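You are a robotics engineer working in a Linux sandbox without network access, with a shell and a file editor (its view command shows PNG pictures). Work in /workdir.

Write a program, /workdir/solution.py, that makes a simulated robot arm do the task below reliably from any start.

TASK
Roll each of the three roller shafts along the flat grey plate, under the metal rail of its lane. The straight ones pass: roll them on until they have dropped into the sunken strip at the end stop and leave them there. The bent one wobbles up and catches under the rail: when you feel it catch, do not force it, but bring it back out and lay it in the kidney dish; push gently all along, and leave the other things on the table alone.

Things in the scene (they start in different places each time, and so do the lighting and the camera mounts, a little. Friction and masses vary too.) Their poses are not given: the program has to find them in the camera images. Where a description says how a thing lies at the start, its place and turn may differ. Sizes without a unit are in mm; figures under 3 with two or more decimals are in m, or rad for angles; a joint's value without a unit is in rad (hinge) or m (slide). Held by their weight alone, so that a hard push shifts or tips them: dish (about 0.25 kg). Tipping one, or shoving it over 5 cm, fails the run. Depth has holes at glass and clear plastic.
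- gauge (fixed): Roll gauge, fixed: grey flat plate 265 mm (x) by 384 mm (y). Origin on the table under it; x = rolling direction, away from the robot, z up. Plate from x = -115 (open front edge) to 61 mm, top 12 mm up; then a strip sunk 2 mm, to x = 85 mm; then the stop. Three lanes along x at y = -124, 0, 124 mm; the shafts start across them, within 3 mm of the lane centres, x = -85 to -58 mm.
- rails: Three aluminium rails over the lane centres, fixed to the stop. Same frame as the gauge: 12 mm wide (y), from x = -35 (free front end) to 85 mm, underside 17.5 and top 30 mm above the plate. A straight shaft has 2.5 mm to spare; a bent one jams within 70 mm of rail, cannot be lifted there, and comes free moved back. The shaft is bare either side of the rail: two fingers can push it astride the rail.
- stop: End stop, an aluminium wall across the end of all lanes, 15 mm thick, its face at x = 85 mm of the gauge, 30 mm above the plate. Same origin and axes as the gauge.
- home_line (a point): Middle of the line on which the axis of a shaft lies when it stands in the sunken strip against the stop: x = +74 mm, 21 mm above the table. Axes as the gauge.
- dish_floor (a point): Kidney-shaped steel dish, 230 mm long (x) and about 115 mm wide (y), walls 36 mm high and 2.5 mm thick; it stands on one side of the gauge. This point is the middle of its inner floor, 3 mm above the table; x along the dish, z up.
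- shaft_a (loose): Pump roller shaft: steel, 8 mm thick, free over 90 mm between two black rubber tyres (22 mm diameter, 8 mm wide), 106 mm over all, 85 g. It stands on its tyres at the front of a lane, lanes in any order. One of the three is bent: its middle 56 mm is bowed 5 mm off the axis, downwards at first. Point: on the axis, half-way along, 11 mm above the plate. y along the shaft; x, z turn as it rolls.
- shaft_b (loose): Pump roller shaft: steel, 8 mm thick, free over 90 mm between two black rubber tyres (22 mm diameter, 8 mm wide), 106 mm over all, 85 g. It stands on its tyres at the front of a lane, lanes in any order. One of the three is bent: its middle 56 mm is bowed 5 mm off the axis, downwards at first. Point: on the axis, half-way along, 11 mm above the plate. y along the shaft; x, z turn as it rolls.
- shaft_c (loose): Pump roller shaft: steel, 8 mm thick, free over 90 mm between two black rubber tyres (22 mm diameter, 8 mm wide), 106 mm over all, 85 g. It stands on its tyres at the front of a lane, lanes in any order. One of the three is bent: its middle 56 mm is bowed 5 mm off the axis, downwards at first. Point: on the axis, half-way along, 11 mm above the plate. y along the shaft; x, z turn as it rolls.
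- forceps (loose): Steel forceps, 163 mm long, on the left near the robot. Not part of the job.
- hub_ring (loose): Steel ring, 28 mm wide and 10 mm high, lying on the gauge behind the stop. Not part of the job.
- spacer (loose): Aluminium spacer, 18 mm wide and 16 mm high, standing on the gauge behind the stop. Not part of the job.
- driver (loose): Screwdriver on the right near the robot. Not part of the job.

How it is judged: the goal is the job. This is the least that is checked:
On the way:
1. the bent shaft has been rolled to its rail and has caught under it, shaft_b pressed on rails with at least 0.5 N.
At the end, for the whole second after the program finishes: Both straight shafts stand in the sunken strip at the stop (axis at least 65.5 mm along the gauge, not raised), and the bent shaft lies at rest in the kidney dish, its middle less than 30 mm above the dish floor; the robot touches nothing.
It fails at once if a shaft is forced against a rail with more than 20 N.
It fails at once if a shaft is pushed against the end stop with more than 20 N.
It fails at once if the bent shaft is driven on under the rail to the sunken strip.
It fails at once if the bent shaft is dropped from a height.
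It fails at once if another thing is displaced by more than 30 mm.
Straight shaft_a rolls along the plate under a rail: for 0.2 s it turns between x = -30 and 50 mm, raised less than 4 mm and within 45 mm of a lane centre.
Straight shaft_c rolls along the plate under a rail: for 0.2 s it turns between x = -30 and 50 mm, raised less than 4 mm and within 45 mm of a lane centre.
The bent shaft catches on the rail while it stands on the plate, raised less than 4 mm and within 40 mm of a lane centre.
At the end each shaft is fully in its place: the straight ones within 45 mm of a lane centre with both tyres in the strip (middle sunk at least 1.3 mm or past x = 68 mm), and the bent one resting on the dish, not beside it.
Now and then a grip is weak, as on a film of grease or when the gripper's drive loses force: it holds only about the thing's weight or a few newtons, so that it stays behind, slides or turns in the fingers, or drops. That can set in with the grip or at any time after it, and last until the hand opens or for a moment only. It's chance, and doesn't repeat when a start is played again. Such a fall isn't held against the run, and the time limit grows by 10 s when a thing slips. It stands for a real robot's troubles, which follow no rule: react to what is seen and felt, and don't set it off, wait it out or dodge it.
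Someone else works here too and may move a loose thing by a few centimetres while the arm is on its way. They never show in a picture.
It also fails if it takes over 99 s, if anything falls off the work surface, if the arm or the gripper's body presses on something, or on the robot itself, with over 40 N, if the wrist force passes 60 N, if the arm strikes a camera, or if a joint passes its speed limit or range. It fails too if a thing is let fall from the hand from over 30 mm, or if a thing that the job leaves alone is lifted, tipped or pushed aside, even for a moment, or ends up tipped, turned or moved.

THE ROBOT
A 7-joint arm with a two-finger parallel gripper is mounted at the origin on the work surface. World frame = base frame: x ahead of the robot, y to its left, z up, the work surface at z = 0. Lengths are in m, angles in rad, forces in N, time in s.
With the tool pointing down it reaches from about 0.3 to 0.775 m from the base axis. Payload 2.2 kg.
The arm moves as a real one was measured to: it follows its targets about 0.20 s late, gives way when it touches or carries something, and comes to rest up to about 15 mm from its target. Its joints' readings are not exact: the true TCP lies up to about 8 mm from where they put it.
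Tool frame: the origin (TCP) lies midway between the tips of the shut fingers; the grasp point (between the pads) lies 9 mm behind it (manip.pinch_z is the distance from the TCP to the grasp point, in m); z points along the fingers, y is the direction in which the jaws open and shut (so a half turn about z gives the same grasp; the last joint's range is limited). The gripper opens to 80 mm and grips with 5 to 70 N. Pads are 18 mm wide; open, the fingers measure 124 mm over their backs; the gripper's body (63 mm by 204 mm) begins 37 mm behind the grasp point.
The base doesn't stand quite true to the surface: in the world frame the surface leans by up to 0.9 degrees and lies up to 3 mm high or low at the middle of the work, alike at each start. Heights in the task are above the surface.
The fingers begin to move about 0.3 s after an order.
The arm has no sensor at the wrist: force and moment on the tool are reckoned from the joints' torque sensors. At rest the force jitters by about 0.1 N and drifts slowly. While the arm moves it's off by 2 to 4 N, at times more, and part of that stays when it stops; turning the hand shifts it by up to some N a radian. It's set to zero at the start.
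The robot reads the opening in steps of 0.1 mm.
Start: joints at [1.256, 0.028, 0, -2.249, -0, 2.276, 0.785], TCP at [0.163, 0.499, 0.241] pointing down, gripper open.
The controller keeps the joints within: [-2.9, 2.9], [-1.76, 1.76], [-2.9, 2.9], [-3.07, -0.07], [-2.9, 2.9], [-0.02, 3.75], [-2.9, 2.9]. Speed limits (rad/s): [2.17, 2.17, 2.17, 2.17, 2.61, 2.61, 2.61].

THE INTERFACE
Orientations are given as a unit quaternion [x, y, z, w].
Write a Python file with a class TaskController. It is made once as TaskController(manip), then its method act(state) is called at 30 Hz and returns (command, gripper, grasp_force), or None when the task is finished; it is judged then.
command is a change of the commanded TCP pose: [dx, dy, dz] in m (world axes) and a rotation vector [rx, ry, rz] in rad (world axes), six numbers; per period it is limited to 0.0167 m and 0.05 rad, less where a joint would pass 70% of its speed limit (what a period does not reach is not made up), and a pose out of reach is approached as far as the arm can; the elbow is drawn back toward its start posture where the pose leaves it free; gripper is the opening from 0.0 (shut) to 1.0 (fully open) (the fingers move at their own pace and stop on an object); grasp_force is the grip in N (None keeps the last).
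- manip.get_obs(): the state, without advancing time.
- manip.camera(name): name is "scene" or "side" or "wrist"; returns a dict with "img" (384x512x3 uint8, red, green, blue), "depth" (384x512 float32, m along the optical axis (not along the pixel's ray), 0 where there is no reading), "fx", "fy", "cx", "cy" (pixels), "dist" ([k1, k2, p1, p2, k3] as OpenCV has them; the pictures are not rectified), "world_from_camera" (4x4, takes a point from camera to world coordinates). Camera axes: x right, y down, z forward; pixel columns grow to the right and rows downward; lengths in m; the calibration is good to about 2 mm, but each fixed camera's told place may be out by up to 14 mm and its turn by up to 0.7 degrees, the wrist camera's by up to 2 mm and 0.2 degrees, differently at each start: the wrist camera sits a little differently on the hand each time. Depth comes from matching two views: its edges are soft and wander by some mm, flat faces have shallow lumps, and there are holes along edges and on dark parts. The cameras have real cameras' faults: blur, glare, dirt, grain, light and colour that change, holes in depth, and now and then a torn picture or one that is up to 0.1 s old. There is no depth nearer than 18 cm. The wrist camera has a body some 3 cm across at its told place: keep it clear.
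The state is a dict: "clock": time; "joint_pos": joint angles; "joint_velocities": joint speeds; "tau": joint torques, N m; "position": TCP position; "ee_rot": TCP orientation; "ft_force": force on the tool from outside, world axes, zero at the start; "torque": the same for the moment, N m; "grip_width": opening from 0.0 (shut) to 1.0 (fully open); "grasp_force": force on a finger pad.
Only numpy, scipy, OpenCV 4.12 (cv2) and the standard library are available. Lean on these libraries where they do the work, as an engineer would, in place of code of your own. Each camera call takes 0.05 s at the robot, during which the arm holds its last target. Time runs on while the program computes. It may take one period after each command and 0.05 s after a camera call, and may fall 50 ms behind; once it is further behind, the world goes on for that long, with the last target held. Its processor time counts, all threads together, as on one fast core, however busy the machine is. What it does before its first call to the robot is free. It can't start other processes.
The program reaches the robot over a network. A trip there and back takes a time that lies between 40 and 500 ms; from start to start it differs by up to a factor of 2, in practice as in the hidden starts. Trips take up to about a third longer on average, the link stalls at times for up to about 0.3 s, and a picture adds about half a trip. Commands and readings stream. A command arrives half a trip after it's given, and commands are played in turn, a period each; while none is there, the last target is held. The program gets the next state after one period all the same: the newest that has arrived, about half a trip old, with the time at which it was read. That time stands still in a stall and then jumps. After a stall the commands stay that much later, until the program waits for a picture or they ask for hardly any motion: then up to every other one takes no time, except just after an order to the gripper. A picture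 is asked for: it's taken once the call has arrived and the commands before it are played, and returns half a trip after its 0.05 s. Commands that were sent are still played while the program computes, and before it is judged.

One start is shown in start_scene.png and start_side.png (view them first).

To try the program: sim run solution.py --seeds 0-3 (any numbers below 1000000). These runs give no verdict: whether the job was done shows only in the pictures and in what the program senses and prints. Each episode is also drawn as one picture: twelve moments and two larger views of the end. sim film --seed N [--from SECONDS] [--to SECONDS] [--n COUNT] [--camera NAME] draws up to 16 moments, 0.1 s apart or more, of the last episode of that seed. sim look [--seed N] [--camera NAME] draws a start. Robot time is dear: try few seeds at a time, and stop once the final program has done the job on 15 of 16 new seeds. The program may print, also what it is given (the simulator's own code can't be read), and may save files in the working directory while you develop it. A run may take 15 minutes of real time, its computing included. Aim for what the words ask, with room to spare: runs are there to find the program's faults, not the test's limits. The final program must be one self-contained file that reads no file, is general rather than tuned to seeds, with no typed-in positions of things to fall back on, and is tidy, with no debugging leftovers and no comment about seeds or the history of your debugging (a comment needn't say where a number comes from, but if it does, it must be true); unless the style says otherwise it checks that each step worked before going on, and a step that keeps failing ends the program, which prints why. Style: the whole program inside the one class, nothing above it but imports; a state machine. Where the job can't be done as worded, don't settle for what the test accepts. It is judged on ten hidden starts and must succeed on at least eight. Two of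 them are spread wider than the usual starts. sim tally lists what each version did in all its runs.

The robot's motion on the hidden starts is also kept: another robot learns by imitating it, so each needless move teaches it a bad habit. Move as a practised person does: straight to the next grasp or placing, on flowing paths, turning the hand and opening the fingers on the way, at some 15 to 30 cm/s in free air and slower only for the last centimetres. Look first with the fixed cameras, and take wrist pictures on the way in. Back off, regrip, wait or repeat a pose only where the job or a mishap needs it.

View /workdir/start_scene.png

View /workdir/start_side.png

```bash
cd /workdir; ls -la; sim --help; sim run --help; sim look --help; sim film --help; nproc; python3 -V
```

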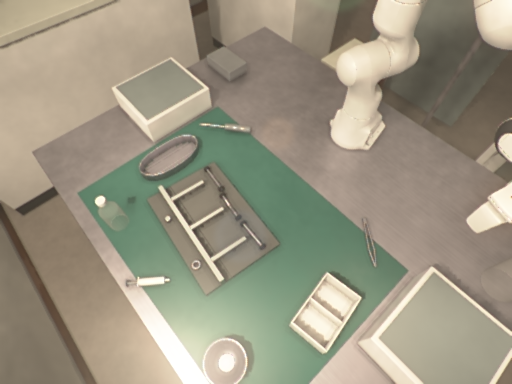

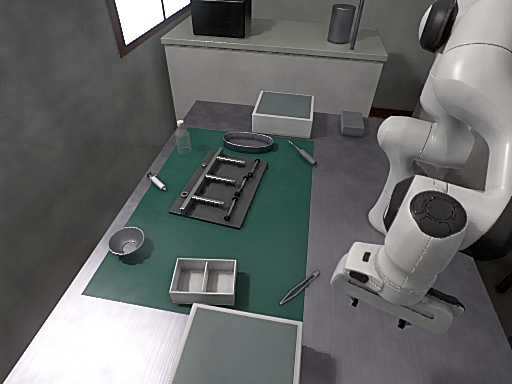

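```text
total 480
drwxr-xr-x  3 agent agent   4096 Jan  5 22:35 .
drwxr-xr-x 23 root  root    4096 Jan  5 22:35 ..
drwxr-xr-x  2 agent agent   4096 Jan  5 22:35 pics
-rw-r--r--  1 agent agent 209390 Jan  1  1970 start_scene.png
-rw-r--r--  1 agent agent 262255 Jan  1  1970 start_side.png
usage: sim [-h] {run,look,film,tally} ...

positional arguments:
  {run,look,film,tally}

options:
  -h, --help            show this help message and exit
usage: sim run [-h] [--seeds SEEDS] [--film] program

positional arguments:
  program

options:
  -h, --help     show this help message and exit
  --seeds SEEDS
  --film
usage: sim look [-h] [--seed SEED] [--camera CAMERA]

options:
  -h, --help       show this help message and exit
  --seed SEED
  --camera CAMERA
usage: sim film [-h] [--seed SEED] [--from START] [--to STOP] [--n N]
                [--camera CAMERA]

options:
  -h, --help       show this help message and exit
  --seed SEED
  --from START
  --to STOP
  --n N
  --camera CAMERA
4
Python 3.13.15
```

```bash
cd /workdir; mkdir -p data; cat > probe0.py <<'E'
import numpy as np, pickle, time, os
class TaskController:
    def __init__(s, m):
        s.m=m
    def act(s, st):
        d={n:s.m.camera(n) for n in ("scene","side","wrist")}
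        d['st']=st
        k=len([f for f in os.listdir('/workdir/data') if f.startswith('s')])
        pickle.dump(d,open(f'/workdir/data/s{k}.pkl','wb'))
        print(k,st, s.m.pinch_z, [a for a in dir(s.m) if a[0]!='_'])
        for n in ("scene","side","wrist"):
            print(n,{k:v for k,v in d[n].items() if k not in('img','depth')})
        return None
E
time sim run probe0.py --seeds 0; ls -R . ; sim look --seed 1 --camera wrist; python3 -c "import matplotlib"
```

```text
seed 0: ran (2.05 s)
  peaks (forces smoothed over 0.04 s; joint_speed as a share of its limit): {'wrist_N': 0.04, 'joint_speed': 0.0}
  printed:
    0 {'clock': 0.0, 'joint_pos': array([ 1.25589821e+00,  2.83830086e-02,  1.02961229e-04, -2.24896866e+00,
           -1.78662791e-07,  2.27619362e+00,  7.85402978e-01]), 'joint_velocities': array([-0.00211324, -0.00085435, -0.00181192,  0.00026621,  0.00092708,
            0.00266358,  0.00024593]), 'tau': array([-2.34139923e-01, -2.90262462e+01, -1.95595440e-01,  2.10704377e+01,
            4.83469478e-01,  2.30550866e+00,  2.28996594e-02]), 'position': array([0.16249315, 0.49902328, 0.24067984]), 'ee_rot': array([ 8.09205433e-01,  5.87525516e-01, -4.69367057e-04,  3.39067850e-04]), 'ft_force': array([0., 0., 0.]), 'torque': array([-0.00170309, -0.00110162, -0.00256172]), 'grasp_force': 0.0, 'grip_width': 1.000136645962733} 0.0088 ['MotionError', 'camera', 'get_obs', 'pinch_z']
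    scene {'fx': 313.264, 'fy': 312.904, 'cx': 255.836, 'cy': 190.708, 'dist': array([-0.05389,  0.05909, -0.00084,  0.00067, -0.01916]), 'world_from_camera': array([[-0.76289241,  0.55257248, -0.33564687,  0.80863809],
           [ 0.64632348,  0.66480114, -0.37457362,  0.38286115],
           [ 0.01615935, -0.50269583, -0.86431231,  0.94952062],
           [ 0.        ,  0.        ,  0.        ,  1.        ]])}
    side {'fx': 313.136, 'fy': 312.77600000000007, 'cx': 255.148, 'cy': 190.724, 'dist': array([-0.05472,  0.0615 ,  0.0004 ,  0.00075, -0.02051]), 'world_from_camera': array([[-0.98398303, -0.13904308,  0.11155456,  0.34945496],
           [-0.17538089,  0.6430356 , -0.74548425,  0.82966734],
           [ 0.03192087, -0.75310839, -0.65712162,  0.78992285],
           [ 0.        ,  0.        ,  0.        ,  1.        ]])}
    wrist {'fx': 349.024, 'fy': 349.5146666666667, 'cx': 255.5, 'cy': 191.5, 'dist': array([-0.03683,  0.055  ,  0.     ,  0.     ,  0.     ]), 'world_from_camera': array([[ 9.50944115e-01, -2.89522649e-01, -1.09004249e-01,
             2.03182449e-01],
           [-3.09362568e-01, -8.90303312e-01, -3.34147892e-01,
             5.65405554e-01],
           [-3.03461240e-04,  3.51477806e-01, -9.36196165e-01,
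             3.31871855e-01],
           [ 0.00000000e+00,  0.00000000e+00,  0.00000000e+00,
             1.00000000e+00]])}
1 run
.:
data
pics
probe0.py
start_scene.png
start_side.png

./data:
s0.pkl

./pics:
picture: /workdir/pics/look_1.png

real	0m2.925s
user	0m0.016s
sys	0m0.004s
Traceback (most recent call last):
  File "<string>", line 1, in <module>
    import matplotlib
ModuleNotFoundError: No module named 'matplotlib'
```

```bash
cd /workdir; sim run probe0.py --seeds 1-7 | grep -E "^seed|^    [0-9] "|cut -c1-60; ls data; cat > v.py <<'E'
import pickle,cv2,numpy as np,glob
fs=sorted(glob.glob('data/s?.pkl'))
ims=[pickle.load(open(f,'rb'))['scene']['img'][:,:,::-1] for f in fs]
while len(ims)%3: ims.append(ims[0]*0)
cv2.imwrite('o.png',np.vstack([np.hstack(ims[i:i+3]) for i in range(0,len(ims),3)]))
E
python3 v.py
```

View /workdir/o.png

View /workdir/pics/look_1.png

```text
seed 1: ran (2.14 s)
    1 {'clock': 0.0, 'joint_pos': array([ 1.25590009e+00,  2
seed 2: ran (2.04 s)
    2 {'clock': 0.0, 'joint_pos': array([ 1.25590263e+00,  2
seed 3: ran (2.2 s)
    3 {'clock': 0.0, 'joint_pos': array([ 1.25590080e+00,  2
seed 4: ran (2.27 s)
    4 {'clock': 0.0, 'joint_pos': array([ 1.25590054e+00,  2
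seed 5: ran (2.08 s)
    5 {'clock': 0.0, 'joint_pos': array([ 1.25590094e+00,  2
seed 6: ran (1.97 s)
    7 {'clock': 0.0, 'joint_pos': array([ 1.25589804e+00,  2
seed 7: ran (1.97 s)
    6 {'clock': 0.0, 'joint_pos': array([ 1.25589873e+00,  2
s0.pkl
s1.pkl
s2.pkl
s3.pkl
s4.pkl
s5.pkl
s6.pkl
s7.pkl
```

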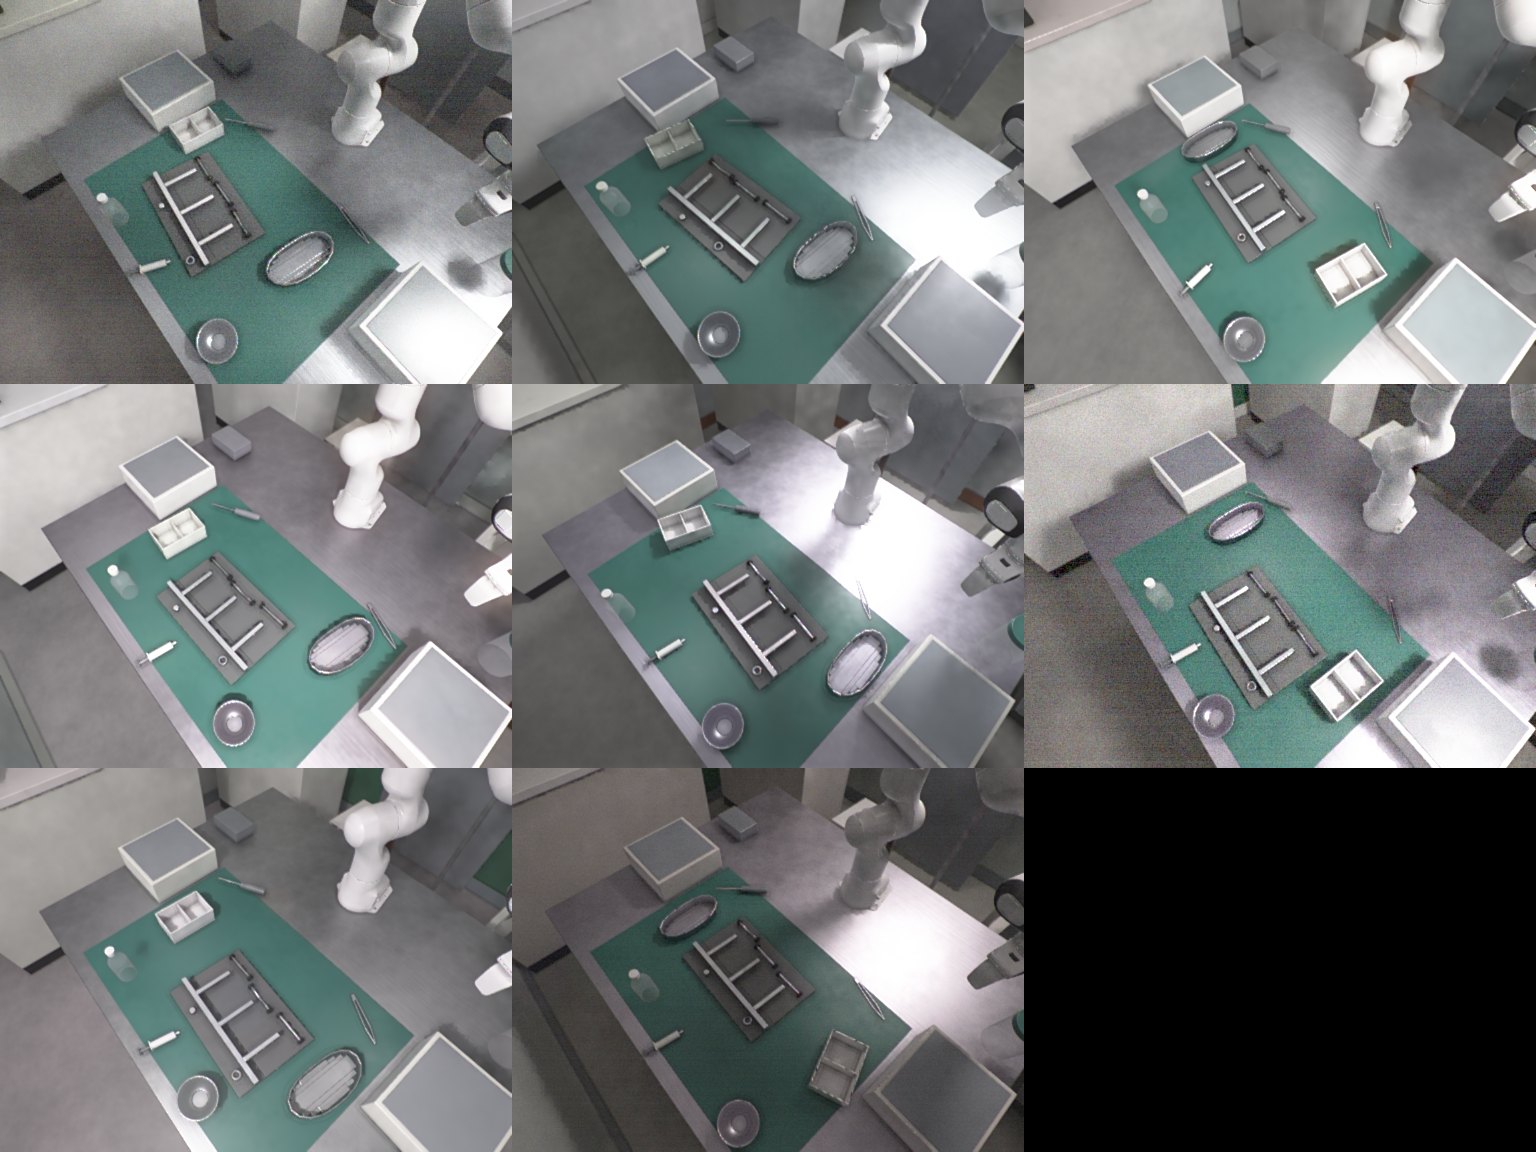

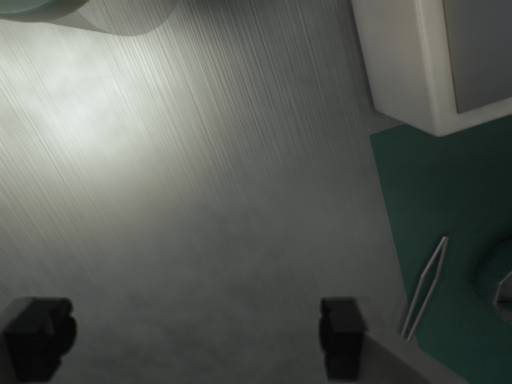

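```bash
cd /workdir; cat > lib.py <<'E'
import pickle,cv2,numpy as np,glob
def cloud(c):
    h,w=c['depth'].shape
    K=np.array([[c['fx'],0,c['cx']],[0,c['fy'],c['cy']],[0,0,1]])
    uv=np.stack(np.meshgrid(np.arange(w),np.arange(h)),-1).reshape(-1,1,2).astype(np.float32)
    n=cv2.undistortPoints(uv,K,c['dist']).reshape(-1,2)
    d=c['depth'].ravel()
    P=np.c_[n,np.ones(len(n))]*d[:,None]
    T=c['world_from_camera']
    return (P@T[:3,:3].T+T[:3,3])[d>0], c['img'].reshape(-1,3)[d>0]
def plane(P):
    m=(P[:,0]>.2)&(P[:,0]<.8)&(abs(P[:,1])<.45)&(abs(P[:,2])<.04)
    Q=P[m];A=np.c_[Q[:,:2],np.ones(len(Q))];k=np.ones(len(Q),bool)
    for t in(.01,.006,.004,.003,.003):
        co=np.linalg.lstsq(A[k],Q[k,2],rcond=None)[0];r=Q[:,2]-A@co;k=(r<t)&(r>-2*t)
    return co
def hmap(P,x0,x1,y0,y1,res):
    i=((P[:,0]-x0)/res).astype(int);j=((P[:,1]-y0)/res).astype(int)
    n,m=int((x1-x0)/res),int((y1-y0)/res)
    k=(i>=0)&(i<n)&(j>=0)&(j<m)
    H=np.full((n,m),-1.);np.maximum.at(H,(i[k],j[k]),P[k,2]);return H
def col(H,lo=-.005,hi=.055):
    im=cv2.applyColorMap(np.clip((H-lo)/(hi-lo)*255,0,255).astype(np.uint8),cv2.COLORMAP_TURBO);im[H<-.5]=0;return im
E
cat > v.py <<'E'
from lib import *
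rows=[]
for k in (0,2,4,5):
    d=pickle.load(open(f'data/s{k}.pkl','rb'));r=[]
    for n in('scene','side'):
        P,_=cloud(d[n]);co=plane(P);print(k,n,co, co@[.5,0,1]);P[:,2]-=P[:,:2]@co[:2]+co[2]
        r.append(cv2.resize(col(hmap(P,.25,.8,-.55,.55,.005)),None,fx=3,fy=3,interpolation=0))
    rows.append(np.hstack(r))
cv2.imwrite('o.png',np.vstack(rows))
from scipy.spatial.transform import Rotation as R
for k in range(4):
    d=pickle.load(open(f'data/s{k}.pkl','rb'))
    T=np.eye(4);T[:3,:3]=R.from_quat(d['st']['ee_rot']).as_matrix();T[:3,3]=d['st']['position']
    print((np.linalg.inv(T)@d['wrist']['world_from_camera']).round(4))
E
python3 v.py
```

View /workdir/o.png

```text
0 scene [-0.01733528  0.00108479  0.01455093] 0.005883290362593215
0 side [-0.01922641 -0.00202257 -0.0033192 ] -0.012932406530476519
2 scene [-0.00872636  0.00489441 -0.0032677 ] -0.007630876074019829
2 side [ 0.00115786 -0.00142981 -0.00846941] -0.007890484436161962
4 scene [-0.01503477 -0.00587682  0.0186379 ] 0.011120511464395159
4 side [-0.01500497 -0.00180224 -0.00576484] -0.013267321103397792
5 scene [-0.01472242 -0.01225216  0.012511  ] 0.0051497888164757765
5 side [-0.00664992 -0.00049547 -0.00067668] -0.004001643424772037
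[[ 3.000e-04 -9.366e-01 -3.504e-01  7.560e-02]
 [ 1.000e+00  4.000e-04 -2.000e-04  1.810e-02]
 [ 3.000e-04 -3.504e-01  9.366e-01 -9.130e-02]
 [ 0.000e+00  0.000e+00  0.000e+00  1.000e+00]]
[[ 3.000e-04 -9.366e-01 -3.504e-01  7.560e-02]
 [ 1.000e+00  4.000e-04 -2.000e-04  1.810e-02]
 [ 3.000e-04 -3.504e-01  9.366e-01 -9.130e-02]
 [ 0.000e+00  0.000e+00  0.000e+00  1.000e+00]]
[[ 3.000e-04 -9.366e-01 -3.504e-01  7.560e-02]
 [ 1.000e+00  4.000e-04 -2.000e-04  1.810e-02]
 [ 3.000e-04 -3.504e-01  9.366e-01 -9.130e-02]
 [ 0.000e+00  0.000e+00  0.000e+00  1.000e+00]]
[[ 3.000e-04 -9.366e-01 -3.504e-01  7.560e-02]
 [ 1.000e+00  4.000e-04 -2.000e-04  1.810e-02]
 [ 3.000e-04 -3.504e-01  9.366e-01 -9.130e-02]
 [ 0.000e+00  0.000e+00  0.000e+00  1.000e+00]]
```

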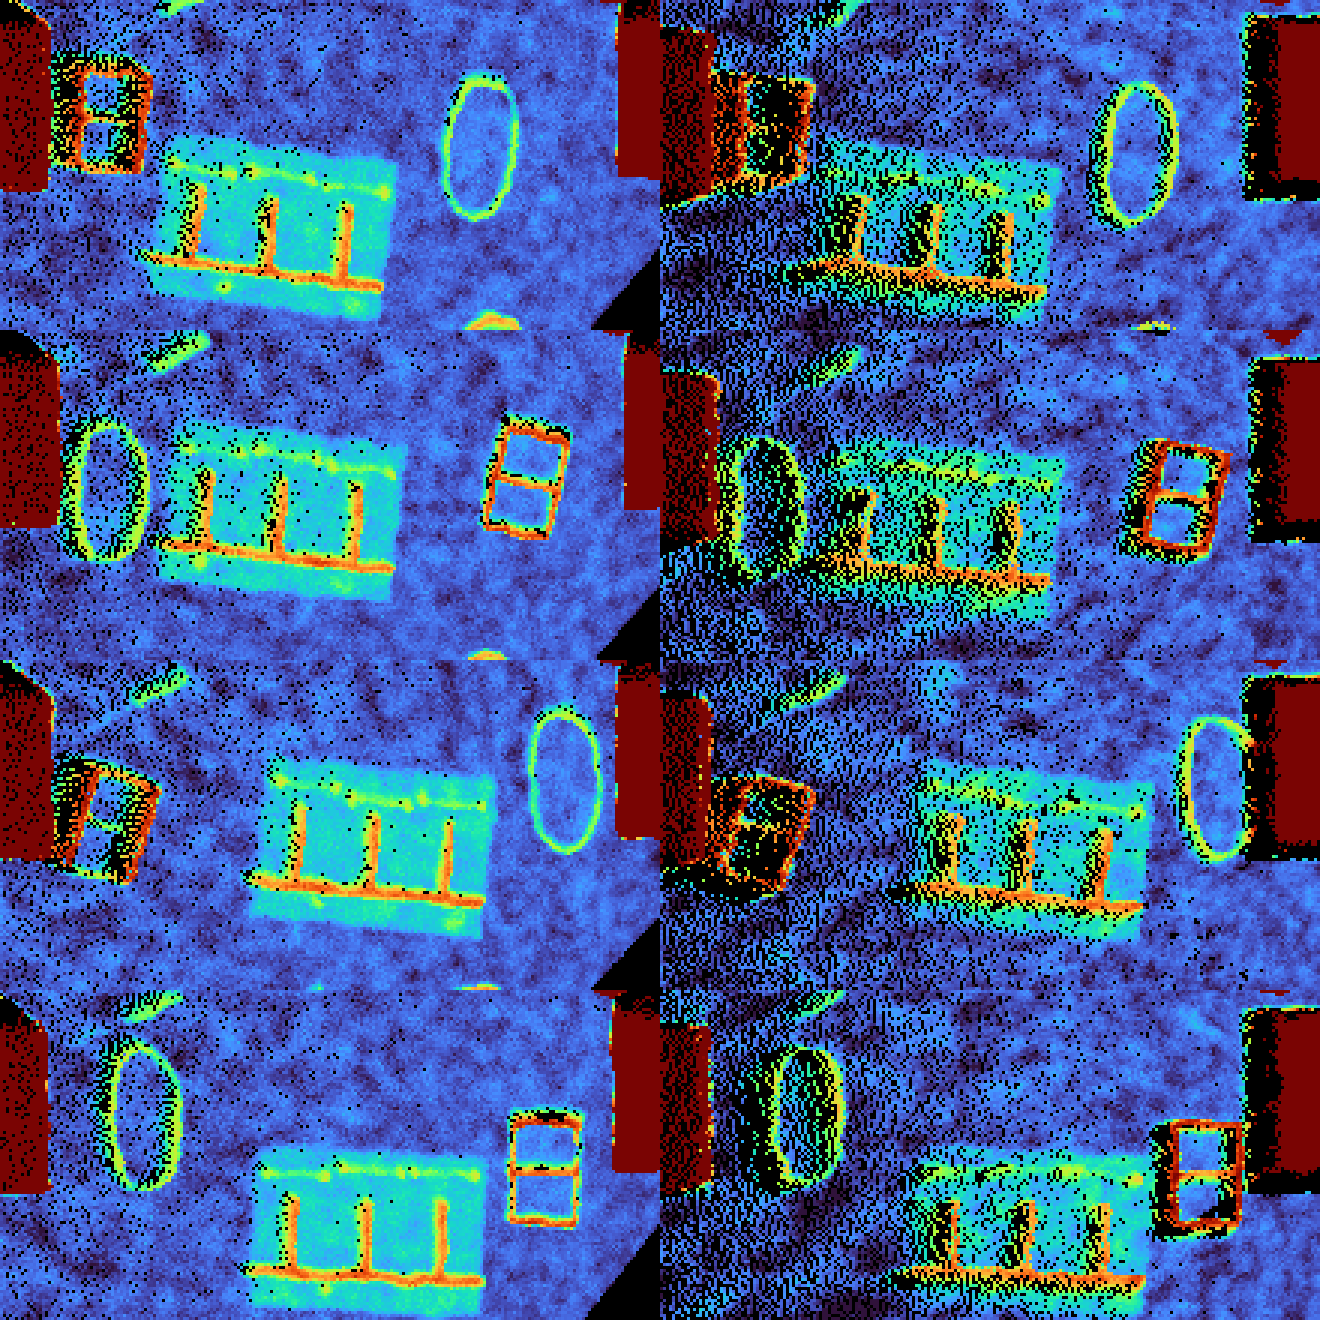

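```bash
cd /workdir; cat > probe1.py <<'E'
import numpy as np, pickle, time, os, cv2
from scipy.spatial.transform import Rotation as R
from scipy import ndimage
exec(open('/workdir/lib.py').read())
def gauge(c):
    P,_=cloud(c);co=plane(P);P[:,2]-=P[:,:2]@co[:2]+co[2]
    res=.005;H=hmap(P,.1,1.0,-.6,.6,res)
    idx=ndimage.distance_transform_edt(H<-.5,return_distances=False,return_indices=True);H=np.clip(H[tuple(idx)],0,.045).astype(np.float32)
    g=np.arange(-50,51)*res;X,Y=np.meshgrid(g,g,indexing='ij');best=(1e9,)
    for a in np.radians(np.arange(-30,31,1.5)):
        x=X*np.cos(a)+Y*np.sin(a);y=-X*np.sin(a)+Y*np.cos(a)
        T=.012*((x>-.115)&(x<.15)&(abs(y)<.192))
        T[((x>.085)&(x<.1)&(abs(y)<.192))|((x>-.035)&(x<.09)&(np.minimum(abs(y),abs(abs(y)-.124))<.007))]=.04
        r=cv2.matchTemplate(H,cv2.GaussianBlur(T.astype(np.float32),(0,0),.8),cv2.TM_SQDIFF,mask=((x>-.13)&(x<.165)&(abs(y)<.207)).astype(np.float32))
        i,j=np.unravel_index(r.argmin(),r.shape)
        if r[i,j]<best[0]:best=(r[i,j],.1+(i+50.5)*res,-.6+(j+50.5)*res,a)
    return best
class TaskController:
    def __init__(s, m):
        s.m=m;s.g=None;s.log=[];s.pics=[];s.grip=1
    def act(s, st):
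        s.st=st
        if s.g is None:
            s.p=st['position'].copy();M=R.from_quat(st['ee_rot']).as_matrix();s.yaw=np.arctan2(M[1,0],M[0,0]);s.g=s.run()
        p,y=s.p.copy(),s.yaw
        try: next(s.g)
        except StopIteration:
            pickle.dump((s.log,s.pics,s.G),open('/workdir/data/p1.pkl','wb'));return None
        s.log.append((dict(st),s.p.copy(),s.yaw))
        return np.r_[s.p-p,0,0,s.yaw-y],s.grip,20
    def go(s,p,yaw,T,w=30,lin=False):
        p0,y0=s.p.copy(),s.yaw;n=int(T*30)
        for i in range(1,n+1):
            u=i/n;u=u if lin else u*u*(3-2*u);s.p=p0+(p-p0)*u;s.yaw=y0+(yaw-y0)*u;yield
        for i in range(w):yield
    def pic(s): s.pics.append((s.m.camera('wrist'),dict(s.st)))
    def run(s):
        s.G=_,gx,gy,a=gauge(s.m.camera('scene'));print(s.G)
        W=lambda x,y,z:np.array([gx+x*np.cos(a)-y*np.sin(a),gy+x*np.sin(a)+y*np.cos(a),z])
        s.grip=.5
        yield from s.go(W(-.05,0,.25),a,3);s.pic()
        yield from s.go(W(-.06,.124,.16),a,1.2);s.pic()
        yield from s.go(W(-.11,.124,.07),a,1);s.pic()
        yield from s.go(W(0,.124,.07),a,4,lin=True);s.pic()
        yield from s.go(W(-.11,0,.07),a,1.2);s.pic()
        yield from s.go(W(-.11,-.124,.07),a,1.2);s.pic()
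        yield from s.go(W(-.07,0,.07),a+np.pi/2,2);s.pic()
E
sim run probe1.py --seeds 0; cat > v.py <<'E'
from lib import *
from scipy.spatial.transform import Rotation as R
np.set_printoptions(precision=1,suppress=True,linewidth=200)
log,pics,G=pickle.load(open('data/p1.pkl','rb'))
for i,(st,p,y) in enumerate(log):
    if i%6==0:
        e=(R.from_quat(st['ee_rot'])*(R.from_euler('xz',[np.pi,y])).inv()).as_rotvec()
        print(i,round(st['clock'],2),p*1e3,(st['position']-p)*1e3,np.degrees(e),st['ft_force'],round(st['grip_width'],2))
ims=[c['img'][:,:,::-1] for c,_ in pics]
for c,_ in pics[:2]:
    P,_=cloud(c);print(plane(P)*1e3);ims.append(col(hmap(P,.4,.784+1e-6,-.36,.152+1e-6,.002)).repeat(2,0).repeat(2,1))
cv2.imwrite('o.png',np.vstack([np.hstack(ims[i:i+3]) for i in range(0,len(ims),3)]))
E
python3 v.py
```

View /workdir/o.png

```text
seed 0: ran (24.29 s, 0.11 s of it while the program computed)
  peaks (forces smoothed over 0.04 s; joint_speed as a share of its limit): {'wrist_N': 0.86, 'joint_speed': 0.33}
  printed:
    (np.float32(0.13240916), np.float64(0.6124999999999999), np.float64(-0.09749999999999992), np.float64(-0.1308996938995747))
seed 0 drawn, picture: /workdir/pics/film_9_0.png
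1 run
0 0.0 [162.6 498.8 240.7] [-0.1  0.2 -0. ] [-0.1  0.   0. ] [0. 0. 0.] 1.0
6 0.49 [169.4 488.9 240.8] [-6.9 10.2 -0.2] [-0.1  0.   1.4] [-0.1 -0.  -0.1] 1.0
12 0.7 [185.1 465.7 241.2] [-22.1  32.6  -1.1] [-0.1  0.   4.4] [-0.8  0.4  0.2] 1.0
18 0.88 [208.5 431.2 241.8] [-37.3  59.5  -5.2] [-0.6  0.2  7.9] [-0.9  1.1  0.5] 0.85
24 1.1 [238.  387.7 242.4] [-48.4  81.8  -7.6] [-1.1  0.6 10.8] [-0.   1.2 -0.9] 0.59
30 1.3 [272.3 337.2 243.2] [-57.2  98.4  -7.3] [-1.2  1.1 12.9] [-0.5  0.5  0.7] 0.5
36 1.49 [309.9 281.9 244.1] [-64.3 111.   -6.5] [-1.1  1.4 14.6] [ 1.4  0.9 -1.3] 0.5
42 1.7 [349.4 223.7 245. ] [-66.6 114.1  -5.8] [-0.9  1.5 15.3] [ 0.9  0.4 -1.4] 0.5
48 1.9 [389.3 164.8 246. ] [-68.8 115.1  -5.1] [-0.7  1.4 15.6] [ 3.5 -0.8 -1.6] 0.5
54 2.1 [428.4 107.3 246.9] [-70.1 112.6  -4.2] [-0.3  1.2 15.1] [ 2.5 -1.3 -2.4] 0.5
60 2.3 [465.   53.3 247.7] [-74.  106.2  -4.6] [ 0.1  1.  13.8] [ 2.5 -0.7 -1. ] 0.5
66 2.49 [497.8   4.9 248.5] [-76.   99.3  -0.9] [ 0.6  0.4 12.8] [ 4.6 -4.2 -2.6] 0.5
72 2.69 [525.5 -35.8 249.1] [-69.9  85.    1.7] [ 0.1 -0.2 11.4] [ 4.5 -5.  -1.1] 0.5
78 2.9 [546.4 -66.7 249.6] [-57.6  67.3   1.9] [-0.1 -0.6  8.9] [ 5.9 -5.6 -0.6] 0.5
84 3.1 [559.4 -85.7 249.9] [-42.1  47.2   0.9] [-0.3 -1.   6.1] [ 7.4 -5.5 -1.3] 0.5
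90 3.29 [562.9 -91.  250. ] [-25.1  22.8  -0.2] [-0.6 -0.9  2.8] [ 5.7 -6.9  0.1] 0.5
96 3.5 [562.9 -91.  250. ] [-10.5   3.   -1.2] [-0.9 -0.7  0.3] [ 3.7 -6.3  0.2] 0.5
102 3.7 [562.9 -91.  250. ] [-4.7 -1.4 -2.6] [-1.  -0.5 -0.2] [ 3.8 -6.6 -1. ] 0.5
108 3.89 [562.9 -91.  250. ] [-3.4  0.  -3. ] [-0.8 -0.5 -0. ] [ 3.9 -7.2 -1. ] 0.5
114 4.09 [562.9 -91.  250. ] [-2.9  0.4 -3.1] [-0.6 -0.5 -0. ] [ 3.6 -6.8 -0.9] 0.5
120 4.3 [562.9 -90.7 249.8] [-2.7  0.3 -3.2] [-0.4 -0.5 -0. ] [ 4.1 -6.9 -1. ] 0.5
126 4.78 [563.5 -78.7 241.1] [ -2.8 -11.3   5.1] [-0.1 -0.5 -0. ] [ 3.8 -7.2 -0.9] 0.5
132 4.97 [564.8 -54.1 223.3] [ -3.8 -34.   22.6] [-0.  -0.5  0.2] [ 3.6 -7.8 -1.4] 0.5
138 5.18 [566.3 -23.7 201.3] [ -4.4 -50.3  38.1] [0.1 0.1 0.7] [ 3.4 -9.7  0.5] 0.5
144 5.38 [567.8   5.6 180.1] [ -4.2 -53.5  41.5] [0.2 0.6 0.8] [ 5.3 -7.1  0.4] 0.5
150 5.58 [568.9  26.7 164.7] [ -3.9 -44.4  33.4] [0.2 0.8 0.9] [ 5.3 -8.3 -0.9] 0.5
156 5.77 [569.2  33.3 160. ] [ -3.3 -24.4  18.6] [0.2 0.9 0.9] [ 5.7 -7.6 -0.6] 0.5
162 5.97 [569.2  33.3 160. ] [-2.6 -4.1  3.3] [0.2 0.9 0.8] [ 6.4 -7.8 -0.7] 0.5
168 6.18 [569.2  33.3 160. ] [-2.5  0.3 -1.2] [0.2 0.9 0.7] [ 6.1 -7.1 -1.5] 0.5
174 6.38 [569.2  33.3 160. ] [-2.3  0.3 -1.2] [0.2 0.9 0.7] [ 6.4 -7.  -1.5] 0.5
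180 6.58 [569.2  33.3 160. ] [-2.2  0.6 -1.2] [0.3 0.9 0.6] [ 6.2 -7.  -1.4] 0.5
186 6.78 [569.   33.3 159.7] [-2.1  0.7 -1. ] [0.4 0.9 0.6] [ 6.  -6.9 -1.5] 0.5
192 7.24 [562.4  34.2 147.6] [ 4.6  0.  11. ] [0.5 0.9 0.5] [ 5.9 -6.7 -1.5] 0.5
198 7.44 [549.3  35.9 123.9] [17.3 -1.3 33.8] [0.6 0.8 0.5] [ 6.4 -7.2 -1.2] 0.5
204 7.64 [534.7  37.8  97.4] [25.3 -2.3 47.9] [0.6 0.7 0.4] [ 7.9 -5.9 -0.8] 0.5
210 7.84 [523.3  39.3  76.7] [23.4 -2.2 43.1] [0.5 0.9 0.4] [ 7.4 -6.4 -0.2] 0.5
216 8.04 [519.6  39.8  70. ] [12.2 -0.9 22.5] [0.3 1.  0.5] [ 7.2 -6.4 -0.3] 0.5
222 8.25 [519.6  39.8  70. ] [1.3 0.4 3. ] [0.2 1.  0.5] [ 5.5 -7.7  0. ] 0.5
228 8.45 [519.6  39.8  70. ] [-1.   0.7 -1.3] [0.2 1.  0.5] [ 5.6 -7.6  1.4] 0.5
234 8.65 [519.6  39.8  70. ] [-0.6  0.5 -1.2] [0.3 0.9 0.4] [ 5.5 -7.7  1. ] 0.5
240 8.83 [519.6  39.8  70. ] [-0.6  0.5 -1.2] [0.3 0.9 0.4] [ 5.5 -7.6  1. ] 0.5
246 9.05 [520.5  39.7  70. ] [-1.5  0.7 -1.2] [0.3 0.9 0.4] [ 5.4 -7.8  0.9] 0.5
252 9.45 [526.  39.  70.] [-6.9  1.4 -1.3] [0.3 0.9 0.4] [ 5.4 -7.7  1. ] 0.5
258 9.69 [531.4  38.2  70. ] [-12.3   1.8  -1.3] [0.3 0.9 0.4] [ 5.3 -7.9  0.9] 0.5
264 9.89 [536.9  37.5  70. ] [-16.1   1.7  -0.3] [0.3 0.7 0.3] [ 4.7 -8.3  1. ] 0.5
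270 10.09 [542.3  36.8  70. ] [-16.5   1.7   1.6] [0.4 0.3 0.3] [ 4.3 -7.8  1.1] 0.5
276 10.28 [547.8  36.1  70. ] [-16.5   1.8   1.7] [ 0.4 -0.1  0.2] [ 5.1 -8.6  0.6] 0.5
282 10.48 [553.3  35.4  70. ] [-16.    1.9   1.1] [ 0.4 -0.4  0.2] [ 5.1 -7.2  0.5] 0.5
288 10.68 [558.7  34.7  70. ] [-15.9   2.1   0.7] [ 0.4 -0.6  0.2] [ 5.2 -7.7  0.7] 0.5
294 10.89 [564.2  33.9  70. ] [-15.4   2.1   0.7] [ 0.4 -0.6  0.1] [ 4.7 -7.1  1.3] 0.5
300 11.09 [569.6  33.2  70. ] [-15.4   2.1   0.8] [ 0.3 -0.6  0. ] [ 4.7 -7.3 -0.2] 0.5
306 11.28 [575.1  32.5  70. ] [-15.6   2.2   0.8] [ 0.3 -0.6  0. ] [ 3.7 -7.7 -1.1] 0.5
312 11.49 [580.5  31.8  70. ] [-15.5   2.2   0.7] [ 0.3 -0.6 -0. ] [ 3.6 -7.3 -1.6] 0.5
318 11.68 [586.   31.1  70. ] [-15.9   2.3   0.7] [ 0.3 -0.6 -0.1] [ 4.  -7.3 -1.1] 0.5
324 11.88 [591.4  30.3  70. ] [-15.8   2.3   0.7] [ 0.3 -0.6 -0.1] [ 5.2 -7.4 -1.3] 0.5
330 12.09 [596.9  29.6  70. ] [-15.6   2.4   0.7] [ 0.3 -0.6 -0.2] [ 5.7 -7.4 -1.5] 0.5
336 12.29 [602.3  28.9  70. ] [-15.6   2.4   0.7] [ 0.3 -0.6 -0.2] [ 4.9 -6.7 -1.5] 0.5
342 12.49 [607.8  28.2  70. ] [-15.6   2.4   0.7] [ 0.3 -0.6 -0.3] [ 5.4 -6.6 -0.9] 0.5
348 12.68 [613.2  27.5  70. ] [-15.9   2.5   0.6] [ 0.3 -0.6 -0.3] [ 5.3 -6.7 -1.1] 0.5
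354 12.88 [618.7  26.8  70. ] [-15.9   2.6   0.6] [ 0.3 -0.6 -0.4] [ 5.9 -6.4 -0.6] 0.5
360 13.09 [624.1  26.   70. ] [-15.8   2.6   0.6] [ 0.3 -0.6 -0.4] [ 6.4 -6.9 -0.3] 0.5
366 13.28 [628.7  25.4  70. ] [-15.1   2.5   0.6] [ 0.3 -0.5 -0.5] [ 5.6 -8.1 -0.7] 0.5
372 13.48 [628.7  25.4  70. ] [-9.7  1.8  0.6] [ 0.2 -0.5 -0.5] [ 3.8 -7.2 -0.4] 0.5
378 13.68 [628.7  25.4  70. ] [-5.3  1.3  0.3] [ 0.2 -0.5 -0.6] [ 4.5 -7.8 -0.5] 0.5
384 13.88 [628.7  25.4  70. ] [-4.2  1.2 -0.4] [ 0.2 -0.5 -0.6] [ 4.8 -7.5 -0.3] 0.5
390 14.09 [628.7  25.4  70. ] [-4.1  1.4 -0.4] [ 0.2 -0.5 -0.5] [ 4.5 -7.5 -0.3] 0.5
396 14.28 [628.4  25.2  70. ] [-3.8  1.6 -0.4] [ 0.3 -0.5 -0.5] [ 4.4 -7.4 -0.3] 0.5
402 14.74 [616.3  14.7  70. ] [ 8.3 12.  -0.4] [ 0.3 -0.5 -0.5] [ 4.5 -7.5 -0.4] 0.5
408 14.93 [591.5  -6.8  70. ] [33.2 32.3 -0.4] [ 0.2 -0.5 -0.6] [ 5.1 -7.2 -0.4] 0.5
414 15.14 [560.9 -33.4  70. ] [55.  46.4 -6.1] [ 0.2  0.4 -1. ] [ 4.7 -6.8 -0.1] 0.5
420 15.34 [531.4 -58.9  70. ] [ 62.6  47.3 -11. ] [ 0.2  0.9 -1.1] [ 6.3 -7.5 -1.5] 0.5
426 15.53 [510.  -77.4  70. ] [ 55.8  38.2 -11.2] [ 0.2  1.  -1.2] [ 5.4 -8.4 -1.8] 0.5
432 15.74 [503.4 -83.1  70. ] [31.6 17.6 -9.8] [ 0.1  1.1 -1.1] [ 8.1 -6.8 -0.9] 0.5
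438 15.94 [503.4 -83.1  70. ] [10.6  2.6 -8.2] [ 0.2  1.1 -1. ] [ 5.6 -5.6 -1.6] 0.5
444 16.13 [503.4 -83.1  70. ] [ 3.8  0.2 -6.4] [ 0.2  1.  -1. ] [ 5.7 -5.4 -1.3] 0.5
450 16.33 [503.4 -83.1  70. ] [ 3.1  0.3 -5.7] [ 0.2  1.  -1. ] [ 5.7 -6.  -1.1] 0.5
456 16.52 [503.4 -83.1  70. ] [ 3.   0.3 -5.7] [ 0.2  1.  -1. ] [ 5.9 -5.8 -1.2] 0.5
462 16.73 [503.4 -83.4  70. ] [ 3.   0.6 -5.8] [ 0.2  1.  -1. ] [ 5.8 -5.8 -1.2] 0.5
468 17.24 [501.8 -95.3  70. ] [ 4.6 12.5 -5.8] [ 0.2  1.  -1. ] [ 5.9 -5.9 -1.3] 0.5
474 17.44 [ 498.6 -119.7   70. ] [ 7.7 36.  -5.7] [ 0.2  1.  -0.9] [ 5.7 -5.9 -1.4] 0.5
480 17.63 [ 494.7 -149.7   70. ] [ 9.7 54.8 -5.7] [ 0.2  1.  -0.9] [ 4.4 -5.8 -3.4] 0.5
486 17.83 [ 490.9 -178.7   70. ] [ 7.9 57.3 -5.7] [ 0.2  0.9 -0.9] [ 4.7 -4.8 -1.3] 0.5
492 18.04 [ 488.1 -199.6   70. ] [ 3.1 45.5 -4.8] [ 0.   0.8 -0.9] [ 7.7 -6.4  0.3] 0.5
498 18.23 [ 487.3 -206.1   70. ] [-0.3 26.1 -2.1] [-0.2  0.4 -0.8] [ 5.3 -7.7 -1.5] 0.5
504 18.43 [ 487.3 -206.1   70. ] [-3.3  6.6  0.5] [-0.3 -0.  -0.8] [ 5.7 -9.1 -0.1] 0.5
510 18.63 [ 487.3 -206.1   70. ] [-3.9  1.9  0.8] [-0.4 -0.1 -0.7] [ 6.5 -7.9  0. ] 0.5
516 18.83 [ 487.3 -206.1   70. ] [-4.   1.9  0.4] [-0.4 -0.1 -0.7] [ 6.1 -8.   0.1] 0.5
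522 19.04 [ 487.3 -206.1   70. ] [-3.9  2.   0.4] [-0.4 -0.1 -0.7] [ 6.4 -8.3  0. ] 0.5
528 19.24 [ 487.3 -206.    70. ] [-3.8  2.2  0.4] [-0.4 -0.1 -0.8] [ 6.3 -8.   0.1] 0.5
534 19.69 [ 489.4 -201.6   70. ] [-5.6 -1.6  0.4] [-0.3 -0.1 -4. ] [ 6.4 -8.2 -0. ] 0.5
540 19.91 [ 494.  -191.9   70. ] [ -9.7 -10.1   0.4] [ -0.3  -0.1 -10.8] [ 6.3 -8.5  0.1] 0.5
546 20.11 [ 500.5 -178.1   70. ] [-13.3 -17.5   0.4] [  0.   -0.2 -17.2] [ 5.8 -7.2  0.2] 0.5
552 20.29 [ 508.3 -161.8   70. ] [-16.2 -23.5   0.4] [  0.1  -0.3 -22.6] [ 5.2 -7.  -1. ] 0.5
558 20.51 [ 516.6 -144.3   70. ] [-17.  -25.1   0.5] [  0.1  -0.4 -24.4] [ 6.5 -5.5 -1.5] 0.5
564 20.71 [ 524.8 -127.    70. ] [-17.5 -26.1   0.5] [  0.1  -0.6 -25.5] [ 5.  -2.8 -1.6] 0.5
570 20.9 [ 532.2 -111.4   70. ] [-17.2 -25.    0.6] [  0.1  -0.6 -24.8] [ 1.7 -2.3 -1.3] 0.5
576 21.11 [538.2 -98.8  70. ] [-15.  -19.8   0.8] [  0.2  -0.6 -20.9] [ 1.1 -0.9 -0.3] 0.5
582 21.3 [542.  -90.7  70. ] [-12.1 -13.6   0.8] [  0.2  -0.6 -16.1] [-1.4  1.3 -0.2] 0.5
588 21.51 [543.1 -88.4  70. ] [-7.7 -4.8  0.8] [ 0.3 -0.6 -8.5] [-1.4  2.  -1.2] 0.5
594 21.71 [543.1 -88.4  70. ] [-4.5  0.2  0.5] [ 0.4 -0.7 -3.2] [-1.9  1.  -2. ] 0.5
600 21.9 [543.1 -88.4  70. ] [-3.4  1.8  0.3] [ 0.4 -0.7 -1.4] [-1.6  1.2 -1.1] 0.5
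606 22.1 [543.1 -88.4  70. ] [-3.2  2.   0.1] [ 0.2 -0.7 -0.9] [-2.1  1.4 -0.8] 0.5
612 22.15 [543.1 -88.4  70. ] [-3.3  1.8  0. ] [ 0.1 -0.6 -0.8] [-2.   1.5 -1. ] 0.5
[ 53.7 -23.5 -20.9]
[ 58.3 -43.1 -24. ]
```

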